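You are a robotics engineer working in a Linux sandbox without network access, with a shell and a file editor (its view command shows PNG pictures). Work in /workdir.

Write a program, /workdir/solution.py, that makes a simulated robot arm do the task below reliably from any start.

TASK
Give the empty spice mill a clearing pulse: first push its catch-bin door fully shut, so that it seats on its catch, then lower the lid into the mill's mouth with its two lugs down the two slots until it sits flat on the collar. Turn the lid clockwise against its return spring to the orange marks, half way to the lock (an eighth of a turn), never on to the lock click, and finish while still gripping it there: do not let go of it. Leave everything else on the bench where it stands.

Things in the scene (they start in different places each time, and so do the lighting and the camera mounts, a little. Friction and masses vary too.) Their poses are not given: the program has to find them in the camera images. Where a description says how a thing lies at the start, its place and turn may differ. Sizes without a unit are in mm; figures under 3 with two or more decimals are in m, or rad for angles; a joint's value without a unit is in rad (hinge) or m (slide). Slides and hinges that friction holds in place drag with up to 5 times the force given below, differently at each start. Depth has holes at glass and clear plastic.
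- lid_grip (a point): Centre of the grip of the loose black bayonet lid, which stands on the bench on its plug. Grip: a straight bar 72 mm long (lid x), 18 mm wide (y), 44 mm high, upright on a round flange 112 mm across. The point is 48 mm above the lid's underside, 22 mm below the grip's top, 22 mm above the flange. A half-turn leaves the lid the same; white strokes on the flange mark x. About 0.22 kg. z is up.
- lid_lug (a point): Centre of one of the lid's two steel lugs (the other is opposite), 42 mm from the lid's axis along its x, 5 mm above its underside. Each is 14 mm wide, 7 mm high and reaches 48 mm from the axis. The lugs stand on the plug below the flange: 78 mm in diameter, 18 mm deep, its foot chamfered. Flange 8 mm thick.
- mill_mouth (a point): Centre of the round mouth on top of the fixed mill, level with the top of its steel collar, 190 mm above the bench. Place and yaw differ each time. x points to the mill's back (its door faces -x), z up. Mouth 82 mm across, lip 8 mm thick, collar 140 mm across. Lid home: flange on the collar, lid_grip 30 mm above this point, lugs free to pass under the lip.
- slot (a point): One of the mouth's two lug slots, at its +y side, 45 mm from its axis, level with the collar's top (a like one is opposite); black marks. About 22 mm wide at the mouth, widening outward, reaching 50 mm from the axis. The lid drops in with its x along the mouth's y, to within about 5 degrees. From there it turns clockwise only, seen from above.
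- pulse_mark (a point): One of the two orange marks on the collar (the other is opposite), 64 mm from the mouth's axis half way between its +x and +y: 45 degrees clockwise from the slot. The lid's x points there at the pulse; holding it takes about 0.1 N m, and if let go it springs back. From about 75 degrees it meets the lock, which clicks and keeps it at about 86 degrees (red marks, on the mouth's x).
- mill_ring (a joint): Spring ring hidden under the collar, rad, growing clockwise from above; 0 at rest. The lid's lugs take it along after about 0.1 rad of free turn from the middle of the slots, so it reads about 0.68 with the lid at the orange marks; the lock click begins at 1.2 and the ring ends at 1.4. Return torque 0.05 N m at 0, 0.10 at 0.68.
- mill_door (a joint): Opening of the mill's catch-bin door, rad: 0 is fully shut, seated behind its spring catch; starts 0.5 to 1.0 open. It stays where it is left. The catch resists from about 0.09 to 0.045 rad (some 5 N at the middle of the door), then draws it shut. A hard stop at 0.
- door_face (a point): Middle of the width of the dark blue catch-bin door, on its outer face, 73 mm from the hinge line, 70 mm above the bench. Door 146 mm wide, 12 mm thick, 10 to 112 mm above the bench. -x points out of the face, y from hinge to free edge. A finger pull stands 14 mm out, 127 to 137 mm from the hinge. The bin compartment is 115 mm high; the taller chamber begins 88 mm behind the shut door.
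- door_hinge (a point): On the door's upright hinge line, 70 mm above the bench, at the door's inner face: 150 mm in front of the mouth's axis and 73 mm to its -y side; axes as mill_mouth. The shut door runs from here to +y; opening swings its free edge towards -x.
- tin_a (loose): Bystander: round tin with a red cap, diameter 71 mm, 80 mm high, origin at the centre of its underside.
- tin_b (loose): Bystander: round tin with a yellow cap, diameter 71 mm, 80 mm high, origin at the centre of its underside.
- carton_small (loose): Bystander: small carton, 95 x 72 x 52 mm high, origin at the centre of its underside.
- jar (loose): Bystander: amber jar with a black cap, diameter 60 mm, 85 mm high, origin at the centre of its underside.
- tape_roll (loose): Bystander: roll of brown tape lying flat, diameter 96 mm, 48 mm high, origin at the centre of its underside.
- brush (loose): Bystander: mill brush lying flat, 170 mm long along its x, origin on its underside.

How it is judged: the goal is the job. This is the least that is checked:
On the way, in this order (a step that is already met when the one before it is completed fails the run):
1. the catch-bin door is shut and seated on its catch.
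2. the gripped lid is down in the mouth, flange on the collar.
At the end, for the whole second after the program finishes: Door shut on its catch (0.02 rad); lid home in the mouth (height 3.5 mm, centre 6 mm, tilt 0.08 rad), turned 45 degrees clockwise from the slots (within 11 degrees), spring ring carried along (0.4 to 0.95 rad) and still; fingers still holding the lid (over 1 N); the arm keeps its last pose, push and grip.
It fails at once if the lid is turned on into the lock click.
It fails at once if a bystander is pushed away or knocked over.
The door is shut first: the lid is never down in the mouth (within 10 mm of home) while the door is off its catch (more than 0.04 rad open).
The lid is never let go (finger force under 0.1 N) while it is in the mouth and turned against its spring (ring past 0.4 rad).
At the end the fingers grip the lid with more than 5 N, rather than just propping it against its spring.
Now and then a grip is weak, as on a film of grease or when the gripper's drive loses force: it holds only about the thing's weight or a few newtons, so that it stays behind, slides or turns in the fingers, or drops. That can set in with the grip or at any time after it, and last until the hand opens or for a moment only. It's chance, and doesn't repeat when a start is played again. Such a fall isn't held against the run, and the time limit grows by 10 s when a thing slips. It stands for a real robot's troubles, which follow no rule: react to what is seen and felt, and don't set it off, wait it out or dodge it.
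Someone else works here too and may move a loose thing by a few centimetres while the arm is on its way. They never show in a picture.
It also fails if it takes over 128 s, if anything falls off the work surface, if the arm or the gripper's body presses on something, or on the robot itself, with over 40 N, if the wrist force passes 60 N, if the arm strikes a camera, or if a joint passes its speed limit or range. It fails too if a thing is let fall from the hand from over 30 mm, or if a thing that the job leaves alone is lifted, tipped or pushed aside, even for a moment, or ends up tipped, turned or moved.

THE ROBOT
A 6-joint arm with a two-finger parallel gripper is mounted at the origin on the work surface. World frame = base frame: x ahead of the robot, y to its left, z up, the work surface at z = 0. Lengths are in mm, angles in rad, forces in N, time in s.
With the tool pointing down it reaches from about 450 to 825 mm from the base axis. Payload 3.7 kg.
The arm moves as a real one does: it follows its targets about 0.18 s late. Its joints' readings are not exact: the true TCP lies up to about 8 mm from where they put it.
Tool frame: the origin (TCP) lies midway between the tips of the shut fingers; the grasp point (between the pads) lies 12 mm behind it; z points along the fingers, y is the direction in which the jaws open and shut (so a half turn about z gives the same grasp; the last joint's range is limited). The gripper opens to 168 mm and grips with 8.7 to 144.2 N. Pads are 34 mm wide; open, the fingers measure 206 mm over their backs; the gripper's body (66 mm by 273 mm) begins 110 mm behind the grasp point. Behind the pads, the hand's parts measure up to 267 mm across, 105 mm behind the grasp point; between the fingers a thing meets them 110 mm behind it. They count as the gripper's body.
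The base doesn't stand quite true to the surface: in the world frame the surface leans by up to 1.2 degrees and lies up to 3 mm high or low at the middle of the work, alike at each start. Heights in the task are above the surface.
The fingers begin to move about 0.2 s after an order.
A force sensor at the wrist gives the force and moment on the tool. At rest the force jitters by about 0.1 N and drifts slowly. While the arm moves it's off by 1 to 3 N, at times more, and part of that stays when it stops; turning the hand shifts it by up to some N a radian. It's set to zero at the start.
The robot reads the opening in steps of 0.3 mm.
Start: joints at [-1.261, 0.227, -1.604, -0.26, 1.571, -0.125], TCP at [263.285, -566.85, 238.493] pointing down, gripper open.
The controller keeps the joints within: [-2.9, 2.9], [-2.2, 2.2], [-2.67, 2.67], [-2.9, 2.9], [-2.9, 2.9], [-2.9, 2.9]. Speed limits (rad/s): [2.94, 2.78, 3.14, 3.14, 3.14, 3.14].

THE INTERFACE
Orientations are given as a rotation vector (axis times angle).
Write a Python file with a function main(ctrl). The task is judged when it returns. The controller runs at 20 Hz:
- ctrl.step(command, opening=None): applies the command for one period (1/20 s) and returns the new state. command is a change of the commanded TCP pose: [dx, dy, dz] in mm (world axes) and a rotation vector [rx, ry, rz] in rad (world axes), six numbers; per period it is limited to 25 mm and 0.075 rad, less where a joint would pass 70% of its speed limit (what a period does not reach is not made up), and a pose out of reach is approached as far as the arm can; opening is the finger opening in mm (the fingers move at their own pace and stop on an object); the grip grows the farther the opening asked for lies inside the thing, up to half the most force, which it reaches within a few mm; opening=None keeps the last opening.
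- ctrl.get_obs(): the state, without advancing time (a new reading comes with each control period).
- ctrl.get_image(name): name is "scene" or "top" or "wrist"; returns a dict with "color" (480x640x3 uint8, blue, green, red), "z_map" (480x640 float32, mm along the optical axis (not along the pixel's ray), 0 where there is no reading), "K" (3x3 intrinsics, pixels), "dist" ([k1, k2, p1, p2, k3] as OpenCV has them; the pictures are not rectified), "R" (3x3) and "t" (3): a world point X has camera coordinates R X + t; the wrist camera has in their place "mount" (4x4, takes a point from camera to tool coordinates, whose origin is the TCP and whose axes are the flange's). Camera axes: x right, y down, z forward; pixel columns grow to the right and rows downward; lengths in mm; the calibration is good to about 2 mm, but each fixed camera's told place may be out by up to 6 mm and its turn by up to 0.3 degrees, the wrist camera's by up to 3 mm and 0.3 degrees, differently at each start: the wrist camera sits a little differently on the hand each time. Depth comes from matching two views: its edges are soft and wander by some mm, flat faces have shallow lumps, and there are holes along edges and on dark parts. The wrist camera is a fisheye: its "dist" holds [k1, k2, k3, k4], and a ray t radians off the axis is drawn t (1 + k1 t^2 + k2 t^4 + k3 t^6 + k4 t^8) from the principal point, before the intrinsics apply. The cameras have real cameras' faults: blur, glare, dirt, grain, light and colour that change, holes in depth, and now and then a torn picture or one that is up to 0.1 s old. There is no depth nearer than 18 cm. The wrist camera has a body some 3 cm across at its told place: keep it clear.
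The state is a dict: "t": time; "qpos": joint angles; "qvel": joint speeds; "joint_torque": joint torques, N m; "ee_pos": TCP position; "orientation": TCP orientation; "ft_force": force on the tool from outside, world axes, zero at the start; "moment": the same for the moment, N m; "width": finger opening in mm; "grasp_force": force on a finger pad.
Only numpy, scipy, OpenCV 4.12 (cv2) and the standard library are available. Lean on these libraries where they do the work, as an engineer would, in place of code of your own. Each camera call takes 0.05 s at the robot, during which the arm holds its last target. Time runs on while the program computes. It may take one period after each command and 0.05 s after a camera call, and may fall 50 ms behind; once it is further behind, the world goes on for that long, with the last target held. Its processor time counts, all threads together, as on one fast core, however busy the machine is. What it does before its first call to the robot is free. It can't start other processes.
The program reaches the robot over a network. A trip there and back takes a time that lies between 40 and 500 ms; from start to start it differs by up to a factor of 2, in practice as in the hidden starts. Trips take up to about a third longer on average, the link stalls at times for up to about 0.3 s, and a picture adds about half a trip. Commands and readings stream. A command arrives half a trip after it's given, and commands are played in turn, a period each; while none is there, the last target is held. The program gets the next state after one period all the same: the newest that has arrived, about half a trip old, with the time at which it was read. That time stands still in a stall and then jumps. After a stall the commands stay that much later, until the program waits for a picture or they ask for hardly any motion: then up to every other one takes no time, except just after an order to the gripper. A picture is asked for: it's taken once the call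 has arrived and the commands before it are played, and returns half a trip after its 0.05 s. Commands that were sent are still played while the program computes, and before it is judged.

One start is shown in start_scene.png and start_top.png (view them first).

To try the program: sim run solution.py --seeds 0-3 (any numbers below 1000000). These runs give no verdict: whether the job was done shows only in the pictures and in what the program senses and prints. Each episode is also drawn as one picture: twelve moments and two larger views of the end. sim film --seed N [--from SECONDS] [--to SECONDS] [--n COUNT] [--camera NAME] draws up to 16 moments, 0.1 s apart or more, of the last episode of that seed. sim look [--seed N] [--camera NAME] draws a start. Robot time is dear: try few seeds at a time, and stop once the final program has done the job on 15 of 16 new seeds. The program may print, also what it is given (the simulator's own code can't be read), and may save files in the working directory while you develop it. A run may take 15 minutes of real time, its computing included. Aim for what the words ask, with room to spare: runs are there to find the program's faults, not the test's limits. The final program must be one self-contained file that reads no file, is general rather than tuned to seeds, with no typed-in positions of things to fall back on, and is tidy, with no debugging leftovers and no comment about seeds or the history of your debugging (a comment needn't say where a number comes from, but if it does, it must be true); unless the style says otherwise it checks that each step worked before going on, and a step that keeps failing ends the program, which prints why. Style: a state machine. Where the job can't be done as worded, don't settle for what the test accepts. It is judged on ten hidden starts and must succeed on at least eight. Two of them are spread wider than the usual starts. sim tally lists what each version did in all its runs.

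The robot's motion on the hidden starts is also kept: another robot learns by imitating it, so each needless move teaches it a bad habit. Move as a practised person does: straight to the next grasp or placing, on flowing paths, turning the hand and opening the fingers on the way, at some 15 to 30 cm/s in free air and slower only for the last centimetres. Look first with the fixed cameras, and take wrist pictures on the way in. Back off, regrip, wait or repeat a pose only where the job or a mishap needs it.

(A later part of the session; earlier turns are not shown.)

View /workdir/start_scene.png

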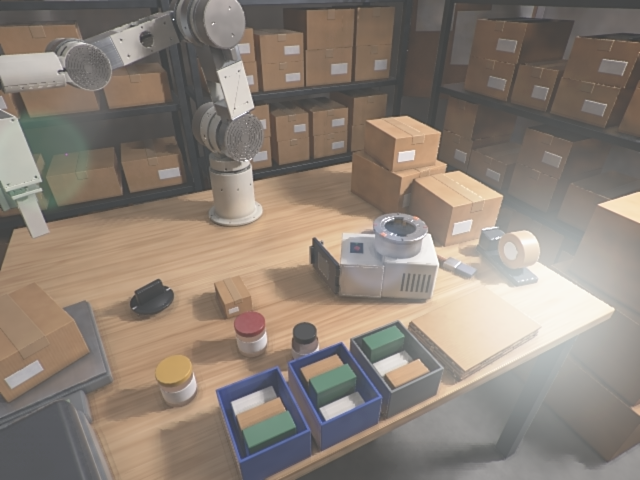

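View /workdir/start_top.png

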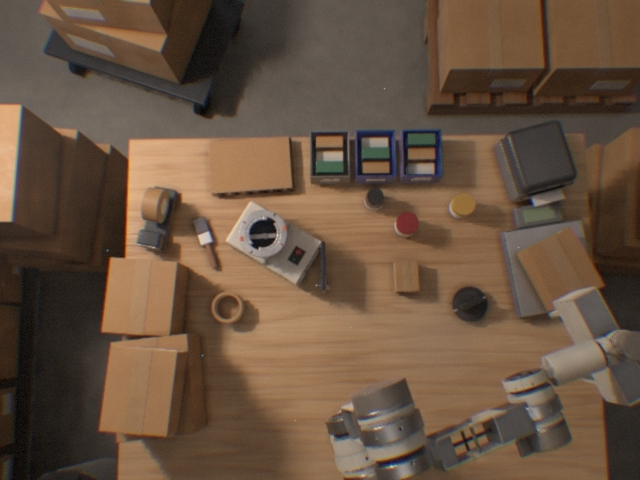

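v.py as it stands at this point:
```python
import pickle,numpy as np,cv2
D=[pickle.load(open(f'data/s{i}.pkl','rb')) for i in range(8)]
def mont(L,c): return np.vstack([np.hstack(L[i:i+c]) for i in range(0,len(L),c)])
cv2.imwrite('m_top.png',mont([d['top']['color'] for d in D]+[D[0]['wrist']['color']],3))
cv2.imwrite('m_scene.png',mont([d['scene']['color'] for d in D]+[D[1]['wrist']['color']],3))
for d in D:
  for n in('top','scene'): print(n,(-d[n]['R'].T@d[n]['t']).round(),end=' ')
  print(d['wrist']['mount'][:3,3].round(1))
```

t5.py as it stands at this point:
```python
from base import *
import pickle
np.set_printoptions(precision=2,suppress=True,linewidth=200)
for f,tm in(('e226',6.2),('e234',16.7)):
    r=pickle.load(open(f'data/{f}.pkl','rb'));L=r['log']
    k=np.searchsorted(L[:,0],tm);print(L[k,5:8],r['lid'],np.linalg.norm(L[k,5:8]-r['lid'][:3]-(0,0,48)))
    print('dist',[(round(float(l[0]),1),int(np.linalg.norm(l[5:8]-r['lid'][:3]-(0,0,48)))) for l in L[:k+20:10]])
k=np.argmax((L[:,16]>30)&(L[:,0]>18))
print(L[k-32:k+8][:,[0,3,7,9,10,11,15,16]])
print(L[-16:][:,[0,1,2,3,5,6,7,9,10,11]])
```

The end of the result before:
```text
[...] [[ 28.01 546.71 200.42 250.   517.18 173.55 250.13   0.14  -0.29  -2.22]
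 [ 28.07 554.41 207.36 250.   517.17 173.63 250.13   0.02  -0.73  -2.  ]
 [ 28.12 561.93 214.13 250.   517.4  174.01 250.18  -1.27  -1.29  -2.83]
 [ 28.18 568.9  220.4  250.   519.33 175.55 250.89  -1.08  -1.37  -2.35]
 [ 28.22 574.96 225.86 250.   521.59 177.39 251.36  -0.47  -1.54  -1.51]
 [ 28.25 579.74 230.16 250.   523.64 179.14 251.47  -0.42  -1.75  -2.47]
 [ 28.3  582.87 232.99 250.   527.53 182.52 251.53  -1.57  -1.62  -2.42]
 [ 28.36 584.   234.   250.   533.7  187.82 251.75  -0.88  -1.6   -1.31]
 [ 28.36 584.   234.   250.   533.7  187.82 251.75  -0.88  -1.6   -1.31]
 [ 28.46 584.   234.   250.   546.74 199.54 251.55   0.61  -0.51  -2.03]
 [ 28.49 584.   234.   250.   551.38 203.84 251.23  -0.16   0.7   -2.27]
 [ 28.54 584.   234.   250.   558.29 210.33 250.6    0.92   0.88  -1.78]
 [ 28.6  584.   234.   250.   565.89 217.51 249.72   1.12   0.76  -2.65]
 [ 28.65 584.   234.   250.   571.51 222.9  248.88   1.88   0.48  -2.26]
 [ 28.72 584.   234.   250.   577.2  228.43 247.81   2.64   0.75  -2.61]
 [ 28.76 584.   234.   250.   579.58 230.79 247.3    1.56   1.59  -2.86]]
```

```bash
cd /workdir; cat > solution.py <<'E'
"""Give the spice mill a clearing pulse: shut its door, seat the lid, turn it 45 degrees and hold it.

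The fixed cameras give rough places, and one wrist picture on the way in to each of door, lid
and mouth gives the exact ones.  The last millimetres of every contact are felt.

A pose is (x, y, z, yaw) in the bench frame: z is the height above the bench and along its normal.
The lid's and the mill's poses are those of the centre of their undersides.  Lengths are in mm.
"""
from collections import Counter
from enum import Enum, auto

import cv2
import numpy as np
from scipy import ndimage
from scipy.optimize import least_squares
from scipy.spatial.transform import Rotation

cv2.setNumThreads(1)

# The things.
COLLAR_TOP = 190.0
BIN_TOP = 115.0
HINGE = np.array([-150.0, -73.0])
DOOR_TOP = 112.0
DOOR_THICKNESS = 12.0
CATCH_TRAVEL = 9.0          # of the pushing finger, from meeting the catch to the hard stop
FLANGE_TOP = 26.0
FLANGE_RIM = 55.3           # radius at which the flange's rounded edge shows
PLUG_DEPTH = 18.0
LID_HOME = COLLAR_TOP - PLUG_DEPTH
BAR_WIDTH = 18.0
PULSE_ANGLE = np.pi / 4

# The robot.
DT = 0.05
PAD_HALF_WIDTH = 17.0
WRIST_RANGE = 2.7           # usable turn of the last joint to either side
FAST, NEAR, SLOW = 270.0, 150.0, 50.0   # mm/s
TURN_RATE = 1.1             # rad/s
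OPEN, SHUT = 72.0, 0.0
FIRM_GRIP = 30.0            # N on a pad

# The way the job is done.
PUSH_RADIUS = 85.0          # from the hinge, clear of the finger pull
PUSH_HEIGHT = 94.0          # fingertips below the door's top, above every bystander
GRASP_HEIGHT = 36.0         # fingertips over the lid's underside
LID_LOOK_HEIGHT = 105.0
MOUTH_LOOK = (-80.0, 0.0, COLLAR_TOP + 25.0)    # the lid's place from which the mouth shows beside it
MAX_FAILURES = 3


# ---------------------------------------------------------------- geometry

def wrap(angle, period=2 * np.pi):
    return (angle + period / 2) % period - period / 2


def rot_z(angle):
    c, s = np.cos(angle), np.sin(angle)
    return np.array([[c, -s, 0.0], [s, c, 0.0], [0.0, 0.0, 1.0]])


def transform(rotation, translation):
    matrix = np.eye(4)
    matrix[:3, :3], matrix[:3, 3] = rotation, translation
    return matrix


def apply(matrix, points):
    return np.asarray(points, float) @ matrix[:3, :3].T + matrix[:3, 3]


def place(pose, points):
    """Bench coordinates of points given in a pose's own axes."""
    return np.asarray(points, float) @ rot_z(pose[3]).T + pose[:3]


def local(pose, points):
    """The inverse of place."""
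    return (np.asarray(points, float) - pose[:3]) @ rot_z(pose[3])


def compose(pose, offset):
    return np.r_[place(pose, offset[:3]), pose[3] + offset[3]]


def relative(pose, other):
    """The offset that compose turns pose into other with."""
    return np.r_[local(pose, other[:3]), wrap(other[3] - pose[3])]


def at_height(pose, z):
    return np.array([pose[0], pose[1], z, pose[3]])


def heading(pose, preferred, clockwise=0.0):
    """The pose's yaw, or a half turn from it, that is nearest the preferred one and leaves the wrist room to turn."""
    bearing = np.arctan2(pose[1], pose[0])
    yaws = wrap(pose[3], np.pi) + np.pi * np.arange(-2, 3)
    yaws = yaws[(yaws < bearing + WRIST_RANGE) & (yaws - clockwise > bearing - WRIST_RANGE)]
    return yaws[abs(yaws - preferred).argmin()]


def bench_frame(points):
    """The frame of the plane that most of the points near z = 0 lie on."""
    points = points[(points[:, 0] > 150) & (np.hypot(*points[:, :2].T) < 900) & (abs(points[:, 2]) < 40)]
    if len(points) < 200:
        return np.eye(4)
    design = np.c_[points[:, :2], np.ones(len(points))]
    miss = points[:, 2] - np.median(points[:, 2])
    for _ in range(5):
        near = abs(miss) < 3 * np.median(abs(miss))
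        plane = np.linalg.lstsq(design[near], points[near, 2], rcond=None)[0]
        miss = points[:, 2] - design @ plane
    return transform(Rotation.from_rotvec([plane[1], -plane[0], 0]).as_matrix(), (0, 0, plane[2]))


# ---------------------------------------------------------------- pictures

class View:
    """A picture and the pose of its camera in the bench frame."""

    def __init__(self, image, camera):
        self.colour, self.depth = image["color"], image["z_map"]
        self.K, self.dist = np.asarray(image["K"], float), np.asarray(image["dist"], float)
        self.camera = camera

    def distort(self, rays):
        k1, k2, p1, p2, k3 = self.dist
        r2 = (rays ** 2).sum(1, keepdims=True)
        rays = rays * (1 + r2 * (k1 + r2 * (k2 + r2 * k3)) + 2 * rays @ [[p2], [p1]]) + r2 * (p2, p1)
        return rays * np.diag(self.K)[:2] + self.K[:2, 2]

    def undistort(self, pixels):
        return cv2.undistortPoints(pixels[:, None], self.K, self.dist)[:, 0]

    def project(self, points):
        p = apply(np.linalg.inv(self.camera), points).reshape(-1, 3)
        return self.distort(p[:, :2] / np.maximum(p[:, 2:], 1.0)).reshape(*points.shape[:-1], 2)

    def sample(self, points):
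        """The colours at a two-dimensional array of points."""
        pixels = self.project(points).astype(np.float32)
        return cv2.remap(self.colour, pixels, None, cv2.INTER_LINEAR, borderMode=cv2.BORDER_REPLICATE).astype(np.float32)

    def shows(self, points):
        pixels = self.project(points)
        return ((pixels > 4) & (pixels < np.subtract(self.depth.shape[::-1], 5))).all(-1)

    def cloud(self, stride):
        rows, columns = np.multiply(np.nonzero(self.depth[::stride, ::stride]), stride)
        if not len(rows):
            return np.empty((0, 3))
        z = self.depth[rows, columns][:, None]
        return apply(self.camera, np.hstack([self.undistort(np.c_[columns, rows].astype(float)) * z, z]))


class FixedView(View):
    """A fixed camera's picture, levelled by the bench in it."""

    def __init__(self, image):
        super().__init__(image, np.linalg.inv(transform(image["R"], image["t"])))
        self.bench = bench_frame(self.cloud(5))
        self.camera = np.linalg.inv(self.bench) @ self.camera


class WristView(View):
    """The fisheye's picture, part of which the hand fills."""

    def __init__(self, image, tool, width):
        super().__init__(image, tool @ image["mount"])
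        self.colour = cv2.medianBlur(self.colour, 3)
        self.mount, self.width = np.asarray(image["mount"], float), width

    def distort(self, rays):
        return cv2.fisheye.distortPoints(rays[None], self.K, self.dist)[0]

    def undistort(self, pixels):
        return cv2.fisheye.undistortPoints(pixels[:, None], self.K, self.dist)[:, 0]

    def shows(self, points):
        eye = self.mount[:3, 3]
        rays = apply(self.mount @ np.linalg.inv(self.camera), points) - eye
        slope_x, slope_y = rays[..., 0] / rays[..., 2], rays[..., 1] / rays[..., 2]
        body = eye[0] + slope_x * (-105 - eye[2]) < 36
        clear = super().shows(points) & ~body
        for z in np.linspace(-100, 0, 8):
            x, y = eye[0] + slope_x * (z - eye[2]), eye[1] + slope_y * (z - eye[2])
            clear &= (x > PAD_HALF_WIDTH + 3) | (abs(abs(y) - self.width / 2 - 10) > 13)
        return clear


# ---------------------------------------------------------------- outlines
# An outline has one row per edge point: its place, its normal, and the mix of
# blue, green and red that grows across the edge along the normal.

BLUE, WARM, GREY = np.array([1.0, 0.0, 0.0]), np.array([0.0, 0.3, 0.7]), np.full(3, 1 / 3)


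def line(start, end, z, rise, spacing):
    """A straight edge with its normal to the right."""
    along = np.subtract(end, start)
    length = np.linalg.norm(along)
    count = max(1, round(length / spacing))
    xy = start + np.outer((np.arange(count) + 0.5) / count, along)
    return np.hstack([xy, np.tile([z, along[1] / length, -along[0] / length, 0, *rise], (count, 1))])


def box(x0, x1, y0, y1, z, rise, spacing):
    corners = [(x0, y0), (x1, y0), (x1, y1), (x0, y1)]
    return np.vstack([line(corners[k - 1], corners[k], z, rise, spacing) for k in range(4)])


def arc(radius, start, end, z, rise, count):
    angles = np.radians(start + (end - start) * (np.arange(count) + 0.5) / count)
    normals = np.c_[np.cos(angles), np.sin(angles), np.zeros(count)]
    return np.hstack([radius * normals + (0, 0, z), normals, np.tile(rise, (count, 1))])


def repeated(outline, *degrees):
    return np.vstack([np.hstack([outline[:, :3] @ turn.T, outline[:, 3:6] @ turn.T, outline[:, 6:]])
                      for turn in map(rot_z, np.radians(degrees))])


BIN_OUTLINE = np.vstack([
    box(-126, -90, -25, 25, BIN_TOP + 1, GREY, 4),              # switch plate
    line((-145, -75), (-75, -75), BIN_TOP, -BLUE, 4),
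    line((-75, 75), (-145, 75), BIN_TOP, -BLUE, 4),
    line((-150, 70), (-150, -60), BIN_TOP, -BLUE, 6)])
MARKS_OUTLINE = np.vstack([
    repeated(box(59, 69, -6, 6, COLLAR_TOP, BLUE, 2), 45, 225),
    repeated(box(59, 69, -2, 2, COLLAR_TOP, BLUE, 2), 0, 90, 180, 270)])
MOUTH_OUTLINE = np.vstack([
    repeated(arc(41, -70, 70, COLLAR_TOP, GREY, 34), 0, 180),
    repeated(arc(50, -12, 12, COLLAR_TOP, GREY, 12), 90, 270)])
LID_OUTLINE = np.vstack([
    arc(FLANGE_RIM, 0, 360, FLANGE_TOP, WARM, 120),
    box(42.7, 55, -2, 2, FLANGE_TOP, -GREY, 2)])                # the stroke nearer the camera


def edge_strength(view, outline, pose, offsets):
    """The relative rise in brightness at each offset along each edge point's normal."""
    points = place(pose, outline[:, None, :3] + offsets[:, None] * outline[:, None, 3:6])
    level = (view.sample(points) * outline[:, None, 6:]).sum(2)
    slope = ndimage.gaussian_filter1d(level, 1.5, axis=1, order=1, mode="nearest")
    return 4 * slope / (abs(level).mean(1, keepdims=True) + 15)


def search_outline(view, outline, pose, reach, turn, step):
    """The shift within reach and turn that lays most of the outline on edges."""
    outline = outline[view.shows(place(pose, outline[:, :3]))]
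    if not len(outline):
        return pose
    normals = outline[:, 3:5]
    lever = outline[:, 0] * normals[:, 1] - outline[:, 1] * normals[:, 0]
    sweep = turn * abs(lever).max()
    span = 1.5 * reach + sweep + 3 * step
    strength = edge_strength(view, outline, pose, np.arange(-span, span, step / 2))
    strength = ndimage.maximum_filter1d(np.tanh(strength / 0.4), 3, axis=1)
    shifts = np.arange(-reach, reach + step / 2, step)
    turns = np.linspace(-turn, turn, 2 * int(sweep / step) + 3)
    moves = np.stack(np.meshgrid(shifts, shifts, turns), -1).reshape(-1, 3)
    index = np.rint((moves @ np.c_[normals, lever].T + span) / (step / 2)).astype(np.int32)
    dx, dy, dyaw = moves[strength[np.arange(len(outline)), index].sum(1).argmax()]
    return compose(pose, (dx, dy, 0, dyaw))


def fit_outline(view, outline, pose, z_give, step=0.4):
    """Fit a nearly right pose to the edges; z_give is how unsure its height is.

    Returns the pose and the share of the outline in sight that edges bear out.
    """
    outline = outline[view.shows(place(pose, outline[:, :3]))]
    start, eye = pose, view.camera[:3, 3]
    if len(outline) < 20:
        return start, 0.0

    def misses(p, model, rays):
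        hits = eye + rays * ((p[2] + model[:, 2] - eye[2]) / rays[:, 2])[:, None]
        return ((local(p, hits) - model[:, :3]) * model[:, 3:6]).sum(1)

    def residuals(p, model, rays, weight):
        return np.r_[weight * misses(p, model, rays), (p[2:] - start[2:]) / (z_give, 0.3)]

    def robust(squares):
        """Cauchy loss on the edges, squared loss on the two priors."""
        rho = np.array([np.log1p(squares), 1 / (1 + squares), -1 / (1 + squares) ** 2])
        rho[:, -2:] = squares[-2:], (1, 1), (0, 0)
        return rho

    for window in (4.0, 2.0, 1.5):
        offsets = np.arange(-window - 4 * step, window + 4.5 * step, step)
        strength = edge_strength(view, outline, pose, offsets)
        best = strength[:, 4:-4].argmax(1) + 4
        before, peak, after = (strength[np.arange(len(best)), best + k] for k in (-1, 0, 1))
        found = (peak > 0.05) & (peak >= before) & (peak >= after)
        if found.sum() < 15:
            return start, 0.0
        offset = offsets[best] + step * (after - before) / (2 * np.maximum(2 * peak - before - after, 1e-6))
        rays = place(pose, outline[:, :3] + offset[:, None] * outline[:, 3:6]) - eye
        model, rays, weight = outline[found], rays[found], np.sqrt(np.minimum(peak[found] / 0.3, 1))
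        pose = least_squares(residuals, pose, args=(model, rays, weight), loss=robust, f_scale=window / 4,
                             x_scale=(1, 1, 3, 0.02), max_nfev=12).x
    return pose, (abs(misses(pose, model, rays)) < 2.2 * step).sum() / len(outline)


# ---------------------------------------------------------------- finding things

class Grid:
    """A level raster of square cells, for matching round things."""

    def __init__(self, low, high, cell):
        self.low, self.cell = np.asarray(low), cell
        self.xy = np.dstack(np.meshgrid(*(np.arange(a, b, cell) for a, b in zip(low, high)), indexing="ij"))

    def points(self, z):
        return np.dstack([self.xy, np.full(self.xy.shape[:2], z)])

    def heights(self, cloud):
        """The highest point in each cell, NaN where there is none."""
        index = np.rint((cloud[:, :2] - self.low) / self.cell).astype(int)
        inside = ((index >= 0) & (index < self.xy.shape[:2])).all(1)
        heights = np.full(self.xy.shape[:2], np.nan)
        np.fmax.at(heights, tuple(index[inside].T), cloud[inside, 2])
        return heights

    def ring_mean(self, values, inner, outer, axis=None):
        """The mean over a ring about each cell, weighted by the outward direction's part along axis if given."""
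        n = int(outer / self.cell) + 1
        offsets = self.cell * np.mgrid[-n:n + 1, -n:n + 1]
        radius = np.hypot(*offsets)
        kernel = (radius >= inner) & (radius <= outer)
        kernel = kernel / kernel.sum()
        if axis is not None:
            kernel *= offsets[axis] / np.maximum(radius, 1)
        return cv2.filter2D(values.astype(np.float32), -1, kernel.astype(np.float32), borderType=cv2.BORDER_CONSTANT)

    def best(self, score):
        index = np.unravel_index(score.argmax(), score.shape)
        return self.xy[index], score[index]


WORKSPACE = Grid((250, -650), (900, 650), 4.0)


def find_mill(cloud):
    """The mill's rough pose, from the raised ring of its collar and the body below it, or None."""
    heights = WORKSPACE.heights(cloud)
    ring, high = WORKSPACE.ring_mean, heights > COLLAR_TOP - 24
    score = (ring(abs(heights - COLLAR_TOP) < 24, 45, 66) / (ring(np.isfinite(heights), 45, 66) + 0.1)
             - ring(high, 0, 30) - 2 * ring(high, 85, 110))
    centre, score = WORKSPACE.best(score)
    if score < 0.4:
        return None
    cloud = cloud[np.hypot(*(cloud[:, :2] - centre).T) < 190][::3]
    vote = (abs(cloud[:, 2] - BIN_TOP - 7) < 25).astype(float) - (cloud[:, 2] < 20)

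    def body_score(pose):
        x, y, _ = local(pose, cloud).T
        return vote[(x > HINGE[0]) & (x < 90) & (abs(y) < 75)].sum()

    return max((np.r_[centre, 0, yaw] for yaw in np.radians(np.arange(-180, 180, 2))), key=body_score)


def spot_lid(view, grid, z, allowed=True):
    """The pose of the likeliest lid standing at height z, and how much of its dark flange's rim shows."""
    points = grid.points(z + FLANGE_TOP)
    level = view.sample(points) @ WARM.astype(np.float32)
    slope = np.array(np.gradient(cv2.GaussianBlur(level, (0, 0), 0.7))) / (cv2.blur(level, (5, 5)) + 15)
    slope *= view.shows(points) / (np.hypot(*slope) + 0.08)
    band = FLANGE_RIM - 0.7 * grid.cell, FLANGE_RIM + 0.7 * grid.cell
    centre, score = grid.best(allowed * sum(grid.ring_mean(slope[axis], *band, axis) for axis in (0, 1)))
    pose = search_outline(view, arc(FLANGE_RIM, 0, 360, FLANGE_TOP, WARM, 60), np.r_[centre, z, 0], grid.cell, 0, grid.cell / 2)

    angles = np.radians(np.arange(360))
    radii = np.array([46.0, 48.0, 50.0])
    points = place(pose, np.dstack([np.outer(np.cos(angles), radii), np.outer(np.sin(angles), radii),
                                    np.full((360, 3), FLANGE_TOP)]))
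    level = view.sample(points).min(2).mean(1)
    stroke = ndimage.gaussian_filter1d(level - np.maximum(np.roll(level, 8), np.roll(level, -8)), 1.5, mode="wrap")
    stroke = np.maximum(stroke, 0) * view.shows(points).all(1)
    return compose(pose, (0, 0, 0, angles[(stroke[:180] + stroke[180:]).argmax()])), score


def find_lid_from_above(view):
    """The rough pose of the lid on the bench, or None."""
    heights = WORKSPACE.heights(view.cloud(1))
    off_bench = WORKSPACE.ring_mean((heights < -30) | (heights > 60), 25, 75)
    pose, score = spot_lid(view, WORKSPACE, 0.0, off_bench < 0.25)
    return pose if score > 0.3 else None


def find_lid_from_wrist(view, near, reach, levels):
    """The exact pose of the lid within reach of a place, standing at one of the levels, or None."""
    grid = Grid(near[:2] - reach - 60, near[:2] + reach + 60, 2.5)
    for pose, score in sorted((spot_lid(view, grid, z) for z in levels), key=lambda spotted: -spotted[1]):
        if local(pose, view.camera[:3, 3])[0] < 0:
            pose = compose(pose, (0, 0, 0, np.pi))
        pose, support = fit_outline(view, LID_OUTLINE, pose, z_give=2.0)
        if score > 0.2 and support > 0.6:
            return pose
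    return None


def find_held_lid(view, expected):
    """The exact pose of the lid in the fingers, where it may have shifted or slid down, or None."""
    fits = []
    for slide in (0, 10, 20):
        pose = search_outline(view, LID_OUTLINE, expected - (0, 0, slide, 0), 8, 0, 1.0)
        pose = search_outline(view, LID_OUTLINE, pose, 4, 0.05, 1.0)
        fits.append(fit_outline(view, LID_OUTLINE, pose, z_give=8.0))
        if fits[-1][1] > 0.75:
            break
    pose, support = max(fits, key=lambda fit: fit[1])
    return pose if support > 0.55 else None


def find_bin(view, rough):
    """The mill's pose from the top of its catch bin, or None."""
    pose = search_outline(view, BIN_OUTLINE, at_height(rough, 0), 36, 0.14, 3.0)
    pose = search_outline(view, BIN_OUTLINE, pose, 9, 0.05, 1.5)
    pose, support = fit_outline(view, BIN_OUTLINE, pose, z_give=1.0, step=0.6)
    return pose if support > 0.5 else None


def door_point(angle, radius, out, z):
    """Mill coordinates of the point at a radius along the door and a distance out from its inner face."""
    sin, cos = np.sin(angle), np.cos(angle)
    return np.stack(np.broadcast_arrays(HINGE[0] - radius * sin - out * cos, HINGE[1] + radius * cos - out * sin, z), -1)


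def find_door_angle(view, mill):
    """The opening at which the door's top makes the darkest stripe."""
    angles = np.arange(0, 1.4, 0.01)
    strips = [place(mill, door_point(angles[:, None], np.arange(35, 145, 4.0), out, DOOR_TOP))
              for out in (-8, 3, DOOR_THICKNESS - 3, DOOR_THICKNESS + 8)]
    inside, top_a, top_b, outside = (np.log(view.sample(strip)[..., 2] + 15) for strip in strips)
    contrast = (inside + outside) / 2 - np.maximum(top_a, top_b)
    return angles[(contrast * np.all([view.shows(strip) for strip in strips], 0)).sum(1).argmax()]


def find_mouth(view, mill, lid):
    """The mill's pose from its collar, as it shows past the held lid, or None."""
    eye = view.camera[:3, 3]
    cloud = local(mill, view.cloud(2))
    collar = cloud[(abs(np.hypot(*cloud[:, :2].T) - 57) < 7) & (abs(cloud[:, 2] - COLLAR_TOP) < 8), 2]
    if len(collar) > 100:
        mill = mill + (0, 0, np.median(collar) - COLLAR_TOP, 0)

    # Where the lip's inner wall shows, it blurs the mouth's edge.
    wall_hidden = ((local(mill, eye) - MOUTH_OUTLINE[:, :3]) * MOUTH_OUTLINE[:, 3:6]).sum(1) > -5
    outline = np.vstack([MARKS_OUTLINE, MOUTH_OUTLINE[wall_hidden]])
    rays = place(mill, outline[:, :3]) - eye
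    on_flange = eye + rays * (lid[2] + FLANGE_TOP - eye[2]) / rays[:, 2:]
    outline = outline[np.hypot(*(on_flange[:, :2] - lid[:2]).T) > FLANGE_RIM + 4]

    pose = search_outline(view, outline, mill, 9, 0.05, 1.0)
    pose, support = fit_outline(view, outline, pose, z_give=0.5)
    return pose if support > 0.5 else None


# ---------------------------------------------------------------- the arm

class Arm:
    """Moves the hand, pointing straight at the bench, between poses."""

    POINT_DOWN = np.diag([1.0, -1.0, -1.0])
    BLEND = np.hanning(12)[1:-1] / np.hanning(12).sum()

    def __init__(self, ctrl, bench):
        self.ctrl, self.bench = ctrl, bench
        self.obs = ctrl.get_obs()
        self.sent = self.tool_in_world()
        self.target = self.pose_of(self.sent)

    def tool_in_world(self):
        return transform(Rotation.from_rotvec(self.obs["orientation"]).as_matrix(), self.obs["ee_pos"])

    def pose_of(self, tool):
        tool = np.linalg.inv(self.bench) @ tool
        return np.r_[tool[:3, 3], np.arctan2(tool[1, 0], tool[0, 0])]

    @property
    def pose(self):
        return self.pose_of(self.tool_in_world())

    @property
    def force(self):
        return self.obs["ft_force"] @ self.bench[:3, :3]

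    @property
    def holds_bar(self):
        return abs(self.obs["width"] - BAR_WIDTH) < 4

    @property
    def grips_firmly(self):
        return self.holds_bar and self.obs["grasp_force"] > FIRM_GRIP

    def level(self, view):
        """Adopt the bench as a wrist picture shows it, which takes the joints' errors into account."""
        change = bench_frame(view.cloud(4))
        self.bench = self.bench @ change
        self.target = np.r_[self.pose_of(self.sent)[:3], self.target[3]]
        view.camera = np.linalg.inv(change) @ view.camera

    def step(self, target, opening=None):
        tool = self.bench @ transform(rot_z(target[3]) @ self.POINT_DOWN, target[:3])
        turn = Rotation.from_matrix(tool[:3, :3] @ self.sent[:3, :3].T).as_rotvec()
        turn[:2] = np.clip(turn[:2], -0.003, 0.003)     # a change of level is spread over several periods
        self.obs = self.ctrl.step(np.r_[tool[:3, 3] - self.sent[:3, 3], turn], opening)
        self.sent = transform(Rotation.from_rotvec(turn).as_matrix() @ self.sent[:3, :3], tool[:3, 3])
        self.target = np.array(target, float)

    def hold(self, seconds, opening=None, until=lambda: False):
        for _ in range(round(seconds / DT)):
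            self.step(self.target, opening)
            if until():
                return True
        return False

    def plan(self, *legs):
        """One target per period through (pose, speed) legs, with the corners rounded."""
        poses = np.array([self.target] + [pose for pose, _ in legs])
        moves = np.diff(poses, axis=0)
        durations = np.maximum(np.linalg.norm(moves[:, :3], axis=1) / [speed for _, speed in legs],
                               abs(moves[:, 3]) / TURN_RATE)
        times = np.r_[0, np.cumsum(durations + 1e-6)]
        pad = (len(self.BLEND) - 1) * DT
        ticks = np.arange(DT - pad, times[-1] + pad + DT, DT)
        return np.stack([np.convolve(np.interp(ticks, times, column), self.BLEND, "valid") for column in poses.T], 1)

    def follow(self, path, opening=None, trouble=lambda: False):
        """Run along a path.  On trouble, brake along it and return False."""
        for k, target in enumerate(path):
            self.step(target, opening)
            if trouble():
                for index in k + np.cumsum([0.8, 0.6, 0.4, 0.2]):
                    self.step([np.interp(index, np.arange(len(path)), column) for column in path.T])
                return False
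        return True

    def look(self):
        """A wrist picture, taken as the arm comes to rest."""
        self.hold(0.4)
        for _ in range(3):
            image = self.ctrl.get_image("wrist")
            self.obs = self.ctrl.get_obs()
            if abs(self.obs["qvel"]).max() < 0.02:
                break
        return WristView(image, np.linalg.inv(self.bench) @ self.tool_in_world(), self.obs["width"])

    def yielded(self, target, force):
        """The target moved a little towards where a sideways force holds the hand."""
        if np.hypot(*force[:2]) < 3:
            return target
        return target + np.r_[np.clip(0.1 * (self.pose - self.target)[:2], -0.2, 0.2), 0, 0]


# ---------------------------------------------------------------- the job

class State(Enum):
    SURVEY = auto()
    APPROACH_DOOR = auto()
    SHUT_DOOR = auto()
    APPROACH_LID = auto()
    GRASP = auto()
    CARRY = auto()
    AIM = auto()
    INSERT = auto()
    TURN = auto()
    CHECK_PULSE = auto()
    SET_DOWN = auto()
    SEARCH_LID = auto()
    BACK_OUT = auto()
    UNWIND = auto()
    REGRIP = auto()
    DONE = auto()
    GIVE_UP = auto()


class PulseJob:
    """The state machine: the method named after each state does its step and returns the next state."""

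    def __init__(self, ctrl):
        self.ctrl = ctrl
        self.arm = None
        self.mill = None
        self.door_angle = None
        self.lid = None             # where the lid last stood
        self.in_hand = None         # the lid's pose relative to the hand
        self.state = State.SURVEY
        self.failures = Counter()

    def run(self):
        while self.state not in (State.DONE, State.GIVE_UP):
            self.state = getattr(self, self.state.name.lower())()
        if self.state is State.DONE:
            print("Done: the door is shut and the lid is held at the orange marks.")

    def failed(self, reason, remedy):
        """Count a failure of the present step; go to the remedy unless it keeps failing."""
        self.failures[self.state] += 1
        if self.failures[self.state] > MAX_FAILURES:
            print(f"Giving up in {self.state.name}: {reason}.")
            return State.GIVE_UP
        print(f"{self.state.name}: {reason}; going to {remedy.name}.")
        return remedy

    def beside_door(self, angle, gap, z):
        """The hand's pose with the shut fingers a gap away from the door, and the camera towards the mill."""
        fingers = PAD_HALF_WIDTH * np.cos(angle) + 20 * np.sin(angle)
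        return compose(self.mill, np.r_[door_point(angle, PUSH_RADIUS, DOOR_THICKNESS + fingers + gap, z), 0])

    def lid_at_slots(self, point):
        """The pose of a lid at a point of the mill with its lugs in line with the slots."""
        pose = compose(self.mill, np.r_[point, np.pi / 2])
        return np.r_[pose[:3], heading(pose, self.mill[3] - np.pi / 2, PULSE_ANGLE)]

    def hand_for(self, lid):
        """The hand's pose that puts the held lid at a pose."""
        return compose(lid, relative(self.in_hand, np.zeros(4)))

    def survey(self):
        top, scene = (FixedView(self.ctrl.get_image(name)) for name in ("top", "scene"))
        mills = [mill for mill in (find_mill(top.cloud(1)), find_mill(scene.cloud(1))) if mill is not None]
        if not mills:
            return self.failed("the mill is not to be seen", State.SURVEY)
        self.lid = find_lid_from_above(top)
        if self.lid is None:
            return self.failed("the lid is not to be seen", State.SURVEY)
        difference = relative(mills[0], mills[-1])
        agree = np.hypot(*difference[:2]) < 45 and abs(difference[3]) < 0.3
        self.mill = compose(mills[0], difference / 2) if agree else mills[0]
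        self.arm = Arm(self.ctrl, scene.bench)
        return State.APPROACH_DOOR

    def approach_door(self):
        arm = self.arm
        arm.follow(arm.plan((self.beside_door(0.9, 15, 185), FAST)), SHUT)
        view = arm.look()
        arm.level(view)
        mill = find_bin(view, self.mill)
        if mill is None:
            return self.failed("the catch bin does not show where it should", State.APPROACH_DOOR)
        self.mill, self.door_angle = mill, find_door_angle(view, mill)
        return State.SHUT_DOOR

    def shut_door(self):
        """Come down behind the door and swing it to; then feel it click over the catch and meet its stop."""
        arm = self.arm
        near_catch = 0.17
        start = max(self.door_angle, near_catch)
        swing = [(self.beside_door(angle, 0, PUSH_HEIGHT), 40 + 110 * min(angle, 0.6))
                 for angle in np.linspace(start, near_catch, 8)]
        unloaded = arm.force
        path = arm.plan((self.beside_door(start, 20, DOOR_TOP + 25), NEAR),
                        (self.beside_door(start, 20, PUSH_HEIGHT), NEAR), *swing)
        shut = arm.follow(path, trouble=lambda: np.linalg.norm(arm.force - unloaded) > 20) and self.press_door()
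        back = compose(arm.target, (-15, 0, 0, 0))
        if shut:
            return State.APPROACH_LID
        arm.follow(arm.plan((back, SLOW), (at_height(back, 185), NEAR)))
        return self.failed("the door did not seat on its catch", State.APPROACH_DOOR)

    def press_door(self):
        """Push on towards the mill, never far ahead of the hand, since every reading comes late."""
        arm = self.arm
        seen_stop = stop = HINGE[0] - DOOR_THICKNESS - PAD_HALF_WIDTH
        inwards = rot_z(self.mill[3])[:, 0]
        sliding, peak, dip = [-arm.force @ inwards], 0.0, None
        for _ in range(round(8 / DT)):
            reached, sent = (local(self.mill, pose[:3])[0] for pose in (arm.pose, arm.target))
            if reached < seen_stop - CATCH_TRAVEL - 5:
                sliding.append(-arm.force @ inwards)
            push = -arm.force @ inwards - np.median(sliding[-8:])
            if peak < 2.5 <= push:
                stop = reached + CATCH_TRAVEL
            if push >= 2.5:
                peak = max(peak, push)
            if dip is not None or (peak and push < peak / 2):
                dip = push if dip is None else min(dip, push)
            at_stop = abs(reached - seen_stop) < 5.5
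            if push > 20 or (dip is not None and push > dip + 3 and at_stop):
                return at_stop
            limit = max(reached + 1.2, min(stop, seen_stop + 5) - 0.5) if peak else max(reached + 5, seen_stop - 9)
            arm.step(compose(arm.target, (np.clip(limit - sent, 0, 0.8), 0, 0, 0)))
        return False

    def approach_lid(self):
        """Go to just above the lid, opening the fingers, and see where it stands now."""
        arm = self.arm
        slots = self.lid_at_slots((0, 0, 0))
        above = np.r_[self.lid[:2], self.lid[2] + LID_LOOK_HEIGHT, heading(self.lid, (arm.target[3] + slots[3]) / 2)]
        start = arm.target
        if start[2] < DOOR_TOP and self.in_hand is None:
            clear = compose(start, (-20, 0, DOOR_TOP + 25 - start[2], 0))
            path = arm.plan((compose(start, (-12, 0, 4, 0)), NEAR), (clear, NEAR), (above, FAST))
            off_door = np.argmax(path[:, 2] > DOOR_TOP + 5)
            arm.follow(path[:off_door])
            arm.follow(path[off_door:], OPEN)
        else:
            arm.follow(arm.plan((above, FAST)), OPEN)
        lid = find_lid_from_wrist(arm.look(), self.lid, 70, [self.lid[2]])
        if lid is None:
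            return self.failed("the lid is not where it was", State.SEARCH_LID)
        self.lid = lid
        return State.GRASP

    def grasp(self):
        arm = self.arm
        self.lid[3] = heading(self.lid, arm.target[3])
        self.in_hand = np.array([0, 0, -GRASP_HEIGHT, 0])
        grip = self.hand_for(self.lid)
        unloaded = arm.force
        path = arm.plan((grip + (0, 0, 45, 0), NEAR), (grip, 100))
        if not arm.follow(path, trouble=lambda: np.linalg.norm(arm.force - unloaded) > 15):
            arm.follow(arm.plan((at_height(arm.target, self.lid[2] + LID_LOOK_HEIGHT), NEAR)))
            return self.failed("the fingers met something on the way down", State.APPROACH_LID)
        return self.close_fingers()

    def close_fingers(self):
        arm = self.arm
        if arm.hold(1.8, SHUT, until=lambda: arm.grips_firmly):
            return State.INSERT if self.lid[2] > BIN_TOP and self.lid[2] < LID_HOME + 8 else State.CARRY
        if arm.holds_bar:
            return self.failed("the grip is weak", State.REGRIP)
        return self.failed("the fingers missed the lid's bar", State.SEARCH_LID)

    def carry(self):
        """Lift the lid clear of its neighbours and bring it in front of the mouth."""
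        arm = self.arm
        goal = self.hand_for(self.lid_at_slots(MOUTH_LOOK))
        lifted = at_height(arm.target, max(arm.target[2], GRASP_HEIGHT + 135))
        way = np.hypot(*(goal - lifted)[:2])
        crest = at_height(lifted + (goal - lifted) * max(0, 1 - 110 / max(way, 1)), goal[2])
        path = arm.plan((lifted, 220), (crest, FAST), (goal, FAST))
        if arm.follow(path, trouble=lambda: not arm.grips_firmly):
            return State.AIM
        if not arm.holds_bar:
            return self.failed("the lid slipped out of the fingers", State.SEARCH_LID)
        return self.failed("the grip went weak", State.SET_DOWN)

    def aim(self):
        """See the held lid and the mouth in one picture, so that the camera's and the joints' errors cancel."""
        arm = self.arm
        view = arm.look()
        if not arm.holds_bar:
            return self.failed("the lid slipped out of the fingers", State.SEARCH_LID)
        lid = find_held_lid(view, compose(arm.pose, self.in_hand))
        if lid is None:
            return self.failed("the lid does not show in the fingers", State.AIM)
        mill = find_mouth(view, self.mill, lid)
        if mill is None:
            return self.failed("the collar's marks do not show", State.AIM)
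        in_hand = relative(arm.pose, lid)
        if abs(in_hand[2] - self.in_hand[2]) < 3:
            in_hand[2] = self.in_hand[2]        # the bench gave the height more exactly than the flange's size does
        self.mill, self.in_hand = mill, in_hand
        arm.follow(arm.plan((self.hand_for(self.lid_at_slots((0, 0, COLLAR_TOP + 18))), NEAR),
                            (self.hand_for(self.lid_at_slots((0, 0, COLLAR_TOP + 2))), SLOW)))
        return State.INSERT

    def insert(self):
        """Lower the lid until it bears on something, never far ahead of the hand where it may."""
        arm = self.arm
        home = self.hand_for(self.lid_at_slots((0, 0, LID_HOME)))[2]
        hanging = arm.force
        for _ in range(round(10 / DT)):
            force, above = arm.force - hanging, arm.pose[2] - home
            if not arm.holds_bar:
                return self.failed("the lid slipped out of the fingers", State.SEARCH_LID)
            if above > PLUG_DEPTH + 3:
                hanging = arm.force
            elif above < 3 and force[2] > 4:
                arm.step(at_height(arm.target, arm.pose[2] - 0.4))
                return State.TURN
            elif force[2] > 14 or above < -4:
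                break
            entered = above < PLUG_DEPTH - 5
            limit = home + (min(above - 1.8, 0.5) if entered else min(above - 1.8, PLUG_DEPTH - 1.5))
            target = arm.target + (0, 0, np.clip(limit - arm.target[2], -0.8, 0), 0)
            arm.step(arm.yielded(target, force))
        return self.failed("the lid did not go down onto the collar", State.BACK_OUT)

    def turn_lid(self, yaw):
        """Turn the hand about the lid's axis, which the jaws centre between them.  False if that is stopped."""
        arm = self.arm
        axis = np.array([self.in_hand[0], 0, 0, 0])
        unloaded = arm.force
        for next_yaw in arm.plan((np.r_[arm.target[:3], yaw], FAST))[:, 3]:
            centre = np.r_[compose(arm.target, axis)[:3], next_yaw]
            arm.step(arm.yielded(compose(centre, -axis), arm.force - unloaded))
            if np.linalg.norm(arm.force - unloaded) > 30 or abs(arm.obs["moment"][2]) > 1.5:
                return False
        return True

    def turn(self):
        if not self.arm.grips_firmly:
            return self.failed("the grip went weak", State.REGRIP)
        if not self.turn_lid(self.hand_for(self.lid_at_slots((0, 0, 0)))[3] - PULSE_ANGLE):
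            return self.failed("the lid jams", State.UNWIND)
        return State.CHECK_PULSE

    def check_pulse(self):
        arm = self.arm
        view = arm.look()
        lid = find_held_lid(view, compose(arm.pose, self.in_hand))
        if not arm.grips_firmly:
            return self.failed("the grip went weak", State.UNWIND)
        if lid is None:
            return self.failed("the lid does not show in the fingers", State.CHECK_PULSE)
        error = relative(self.lid_at_slots((0, 0, LID_HOME)), lid) + (0, 0, 0, PULSE_ANGLE)
        if np.hypot(*error[:2]) > 6 or abs(error[2]) > 6 or abs(error[3]) > 0.1:
            return self.failed("the lid is not home at the orange marks", State.UNWIND)
        return State.DONE

    # Remedies.

    def set_down(self):
        return State.GIVE_UP

    def search_lid(self):
        return State.GIVE_UP

    def back_out(self):
        arm = self.arm
        goal = self.hand_for(self.lid_at_slots(MOUTH_LOOK))
        arm.follow(arm.plan((at_height(arm.target, goal[2]), SLOW), (goal, NEAR)))
        return State.AIM

    def unwind(self):
        return State.GIVE_UP

    def regrip(self):
        return State.GIVE_UP


def main(ctrl):
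    PulseJob(ctrl).run()
E
cat > t6.py <<'E'
import solution as S
from solution import *
import pickle,time
np.set_printoptions(precision=3,suppress=True,linewidth=200)
fo,sl=S.fit_outline,S.spot_lid
def f2(*a,**k):
    r=fo(*a,**k);print('     fit',r[0],round(r[1],2));return r
def s2(*a,**k):
    r=sl(*a,**k);print('     spot',r[0],round(r[1],2));return r
S.fit_outline,S.spot_lid=f2,s2
for i in range(8):
    d=pickle.load(open(f'data/s{i}.pkl','rb'));t=time.time()
    top,sc=FixedView(d['top']),FixedView(d['scene'])
    print(find_mill(top.cloud(1)),find_mill(sc.cloud(1)));find_lid_from_above(top);print(time.time()-t)
for f in('e226','e234'):
    r=pickle.load(open(f'data/{f}.pkl','rb'))
    V={n:WristView(im,T,0 if n in('door','shut_up') else 70 if n[:3]=='lid' else 18) for n,im,T in r['shots']}
    TT={n:T for n,im,T in r['shots']}
    B=np.linalg.inv(bench_frame(V['door'].cloud(4)))
    for v in V.values(): v.camera=B@v.camera
    for n in('door','shut_up'):
        t=time.time();m=find_bin(V[n],r['mill']);print(n,find_door_angle(V[n],m),time.time()-t)
    for n in('lid170','lid100'):
        t=time.time();l=find_lid_from_wrist(V[n],r['lid'],70,[0]);print(n,time.time()-t)
    def pose(n):T=B@TT[n];return np.r_[T[:3,3],np.arctan2(T[1,0],T[0,0])]
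    ih=relative(pose('grip'),l);ih[3]=0;ih[1]=0;print(ih)
    for n in('grip','side','over'):
        t=time.time();h=find_held_lid(V[n],compose(pose(n),ih));print(n,relative(pose(n),h))
        if n!='grip':find_mouth(V[n],m,h);print(time.time()-t)
E
python3 t6.py
```

```text
[558.    226.      0.      1.047] [550.    234.      0.      1.082]
     spot [ 678.    -154.       0.       2.339] 0.71
0.7382106781005859
[582.    234.      0.      0.733] [562.    238.      0.      0.838]
     spot [614.    -82.      0.      0.576] 0.7
0.579791784286499
[586.    298.      0.      1.222] [582.    290.      0.      1.257]
     spot [ 534.    -108.       0.       2.269] 0.64
0.5468690395355225
[602.    234.      0.      0.768] [586.    234.      0.      0.803]
     spot [ 448.    -134.       0.       2.566] 0.64
0.5732460021972656
[614.    254.      0.      0.803] [610.    254.      0.      0.838]
     spot [ 556.    -272.       0.       2.827] 0.67
0.5133874416351318
[602.    282.      0.      0.838] [586.    294.      0.      0.908]
     spot [ 618.    -108.       0.       2.304] 0.68
1.097357988357544
[590.    230.      0.      0.908] [582.    242.      0.      1.012]
     spot [ 478.    -256.       0.       1.449] 0.66
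0.6893913745880127
[614.    278.      0.      0.873] [594.    282.      0.      1.082]
     spot [ 508.    -268.       0.       0.611] 0.62
0.7742888927459717
     fit [551.349 231.653  -1.043   1.04 ] 0.98
door 0.56 0.14294719696044922
     fit [551.312 230.746  -1.055   1.04 ] 1.0
shut_up 0.01 0.062010765075683594
     spot [ 662.5   -125.25     0.       2.321] 0.47
     fit [ 661.766 -124.856    1.54     5.476] 0.98
lid170 0.03742694854736328
     spot [ 662.5   -125.25     0.       2.321] 0.35
     fit [ 661.423 -125.355    1.133    5.48 ] 0.97
lid100 0.036492347717285156
[-32.409   0.    -51.283   0.   ]
     fit [ 657.51  -129.632    1.709   -0.851] 0.98
grip [-32.318   2.441 -50.707  -0.094]
     fit [484.316 168.378 203.345  -0.618] 0.87
side [-32.158   2.362 -50.83   -0.094]
     fit [551.166 230.36   -1.097   1.043] 0.91
0.04653048515319824
     fit [529.321 246.493 204.366  -0.619] 0.96
over [-32.21    2.487 -50.546  -0.095]
     fit [551.637 229.407  -1.083   1.038] 0.93
0.047585487365722656
     fit [564.246 233.963  -0.88    0.789] 1.0
door 0.8200000000000001 0.15763378143310547
     fit [564.116 232.367  -1.106   0.789] 1.0
shut_up 0.01 0.0713052749633789
     spot [617.25  -92.      0.      0.576] 0.76
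     fit [617.227 -91.827   2.162   0.578] 0.96
lid170 0.0590977668762207
     spot [617.25  -92.      0.      0.576] 0.44
     fit [617.193 -92.361   1.733   0.579] 0.98
lid100 0.052130937576293945
[ -2.568   0.    -49.183   0.   ]
     fit [615.061 -82.902   2.408   0.396] 1.0
grip [ -0.932  -0.683 -48.507   0.005]
     fit [513.616 174.273 207.424  -0.836] 0.93
side [ -0.859  -0.395 -49.352   0.003]
     fit [562.609 235.183  -1.487   0.789] 0.92
0.08727908134460449
     fit [580.377 235.174 209.79   -0.839] 0.98
over [ -0.981  -0.133 -48.343  -0.001]
     fit [562.371 234.542   0.381   0.787] 0.77
0.07873916625976562
```

```bash
cd /workdir; sed -i 's/^FLANGE_RIM = 55.3 /FLANGE_RIM = 55.8 /' solution.py
cat > devtail.py <<'E'

import pickle as _pk
np.set_printoptions(precision=2,suppress=True,linewidth=200)
class _Rec:
    def __init__(s,c): s.c=c; s.ims=[]; s.log=[]; s.job=None; s.opening=None
    def get_obs(s): return s.c.get_obs()
    def get_image(s,n):
        im=s.c.get_image(n); j=s.job
        s.ims.append(dict(name=n,im=im,obs=s.c.get_obs(),state=j.state.name,bench=j.arm.bench if j.arm else None,mill=j.mill,lid=None if j.lid is None else j.lid.copy(),in_hand=j.in_hand)); return im
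    def step(s,cmd,opening=None):
        o=s.c.step(cmd,FAULT(s,opening)); a=s.job.arm
        s.log.append((s.job.state.name,np.r_[o['t'],a.target,a.pose,a.force,o['moment'],o['width'],o['grasp_force'],o['qpos']])); return o
def FAULT(s,opening): return opening
_fo=fit_outline
def fit_outline(*a,**k):
    r=_fo(*a,**k); _sup.append(round(float(r[1]),2)); return r
_sup=[]
def main(ctrl):
    r=_Rec(ctrl); j=r.job=PulseJob(r); tr=[]
    try:
        while j.state not in (State.DONE,State.GIVE_UP):
            s=j.state; j.state=getattr(j,s.name.lower())(); tr.append('%s %.1f'%(s.name,ctrl.get_obs()['t']))
    finally:
        print(j.state.name,'|',', '.join(tr)); print('mill',j.mill,'door',j.door_angle,'lid',j.lid,'in_hand',j.in_hand,'support',_sup)
        if j.arm:
            j.arm.hold(0.6); print('end force',j.arm.force,'moment',j.arm.obs['moment'],'grip',j.arm.obs['grasp_force'])
        n='data/r%d_%d.pkl'%(j.mill[0],j.mill[1]); print(n)
        _pk.dump(dict(ims=r.ims,log=r.log,mill=j.mill,in_hand=j.in_hand),open(n,'wb'))
E
cat solution.py devtail.py > dev.py; sim run dev.py --seeds 0-3
```

```text
seed 0: ran (27.6 s, 0.32 s of it while the program computed)
  peaks (forces smoothed over 0.04 s; joint_speed as a share of its limit): {'wrist_N': 16.42, 'joint_speed': 0.32}
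  printed:
    DONE | SURVEY 1.0, APPROACH_DOOR 4.7, SHUT_DOOR 9.2, APPROACH_LID 12.1, GRASP 14.1, CARRY 16.5, AIM 18.7, INSERT 23.4, TURN 24.6, CHECK_PULSE 25.5
    mill [587.74 233.97  -2.04   0.76] door 0.91 lid [ 439.94 -134.91   -1.85   -0.58] in_hand [  0.1   -0.62 -36.    -0.  ] support [0.87, 0.97, 0.8, 0.95, 0.98]
    end force [ 3.68 -1.05  4.69] moment [-0.67 -0.89  0.17] grip 72.08587288856506
    data/r587_233.pkl
seed 1: ran (28.68 s, 0.39 s of it while the program computed)
  peaks (forces smoothed over 0.04 s; joint_speed as a share of its limit): {'wrist_N': 11.64, 'joint_speed': 0.35}
  printed:
    CHECK_PULSE: the lid is not home at the orange marks; going to UNWIND.
    GIVE_UP | SURVEY 1.1, APPROACH_DOOR 5.0, SHUT_DOOR 9.6, APPROACH_LID 13.2, GRASP 15.3, CARRY 17.7, AIM 19.9, INSERT 24.4, TURN 25.6, CHECK_PULSE 26.5, UNWIND 26.5
    mill [580.36 288.93  -1.46   1.24] door 0.66 lid [ 536.83 -117.69   -0.17   -0.88] in_hand [  0.35   2.08 -36.    -0.  ] support [1.0, 0.93, 0.79, 0.88, 0.86]
    end force [ 3.42 -0.66  5.25] moment [-0.59 -0.77  0.19] grip 72.06806302070618
    data/r580_288.pkl
seed 2: ran (26.66 s, 0.37 s of it while the program computed)
  peaks (forces smoothed over 0.04 s; joint_speed as a share of its limit): {'wrist_N': 16.83, 'joint_speed': 0.48}; upsets: ['lid was moved 19 mm at 10.4 s']
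  printed:
    DONE | SURVEY 1.0, APPROACH_DOOR 4.7, SHUT_DOOR 9.0, APPROACH_LID 11.7, GRASP 13.7, CARRY 16.0, AIM 18.1, INSERT 22.3, TURN 23.5, CHECK_PULSE 24.4
    mill [562.16 235.    -1.45   0.79] door 0.8200000000000001 lid [617.65 -93.52   0.4    0.58] in_hand [ -0.38  -0.85 -36.    -0.  ] support [1.0, 0.99, 0.86, 0.94, 0.92]
    end force [ 2.84 -2.28  8.5 ] moment [-0.8  -0.27  0.24] grip 72.13120579719543
    data/r562_234.pkl
seed 3: ran (28.72 s, 0.25 s of it while the program computed)
  peaks (forces smoothed over 0.04 s; joint_speed as a share of its limit): {'wrist_N': 13.29, 'joint_speed': 0.34}; upsets: ['lid was moved 25 mm at 3.7 s']
  printed:
    DONE | SURVEY 1.1, APPROACH_DOOR 4.7, SHUT_DOOR 8.8, APPROACH_LID 12.3, GRASP 14.5, CARRY 16.8, AIM 19.0, INSERT 24.4, TURN 25.6, CHECK_PULSE 26.5
    mill [550.95 230.38  -1.     1.04] door 0.56 lid [ 661.09 -124.9    -0.18   -0.81] in_hand [  0.54  -0.41 -36.     0.  ] support [1.0, 0.97, 0.94, 0.97, 0.98]
    end force [-1.29 -2.66  5.42] moment [-1.12  0.7   0.22] grip 72.1305763721466
    data/r550_230.pkl
seed 0 drawn, picture: /workdir/pics/film_14_0.png
seed 1 drawn, picture: /workdir/pics/film_14_1.png
seed 2 drawn, picture: /workdir/pics/film_14_2.png
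seed 3 drawn, picture: /workdir/pics/film_14_3.png
4 run
```

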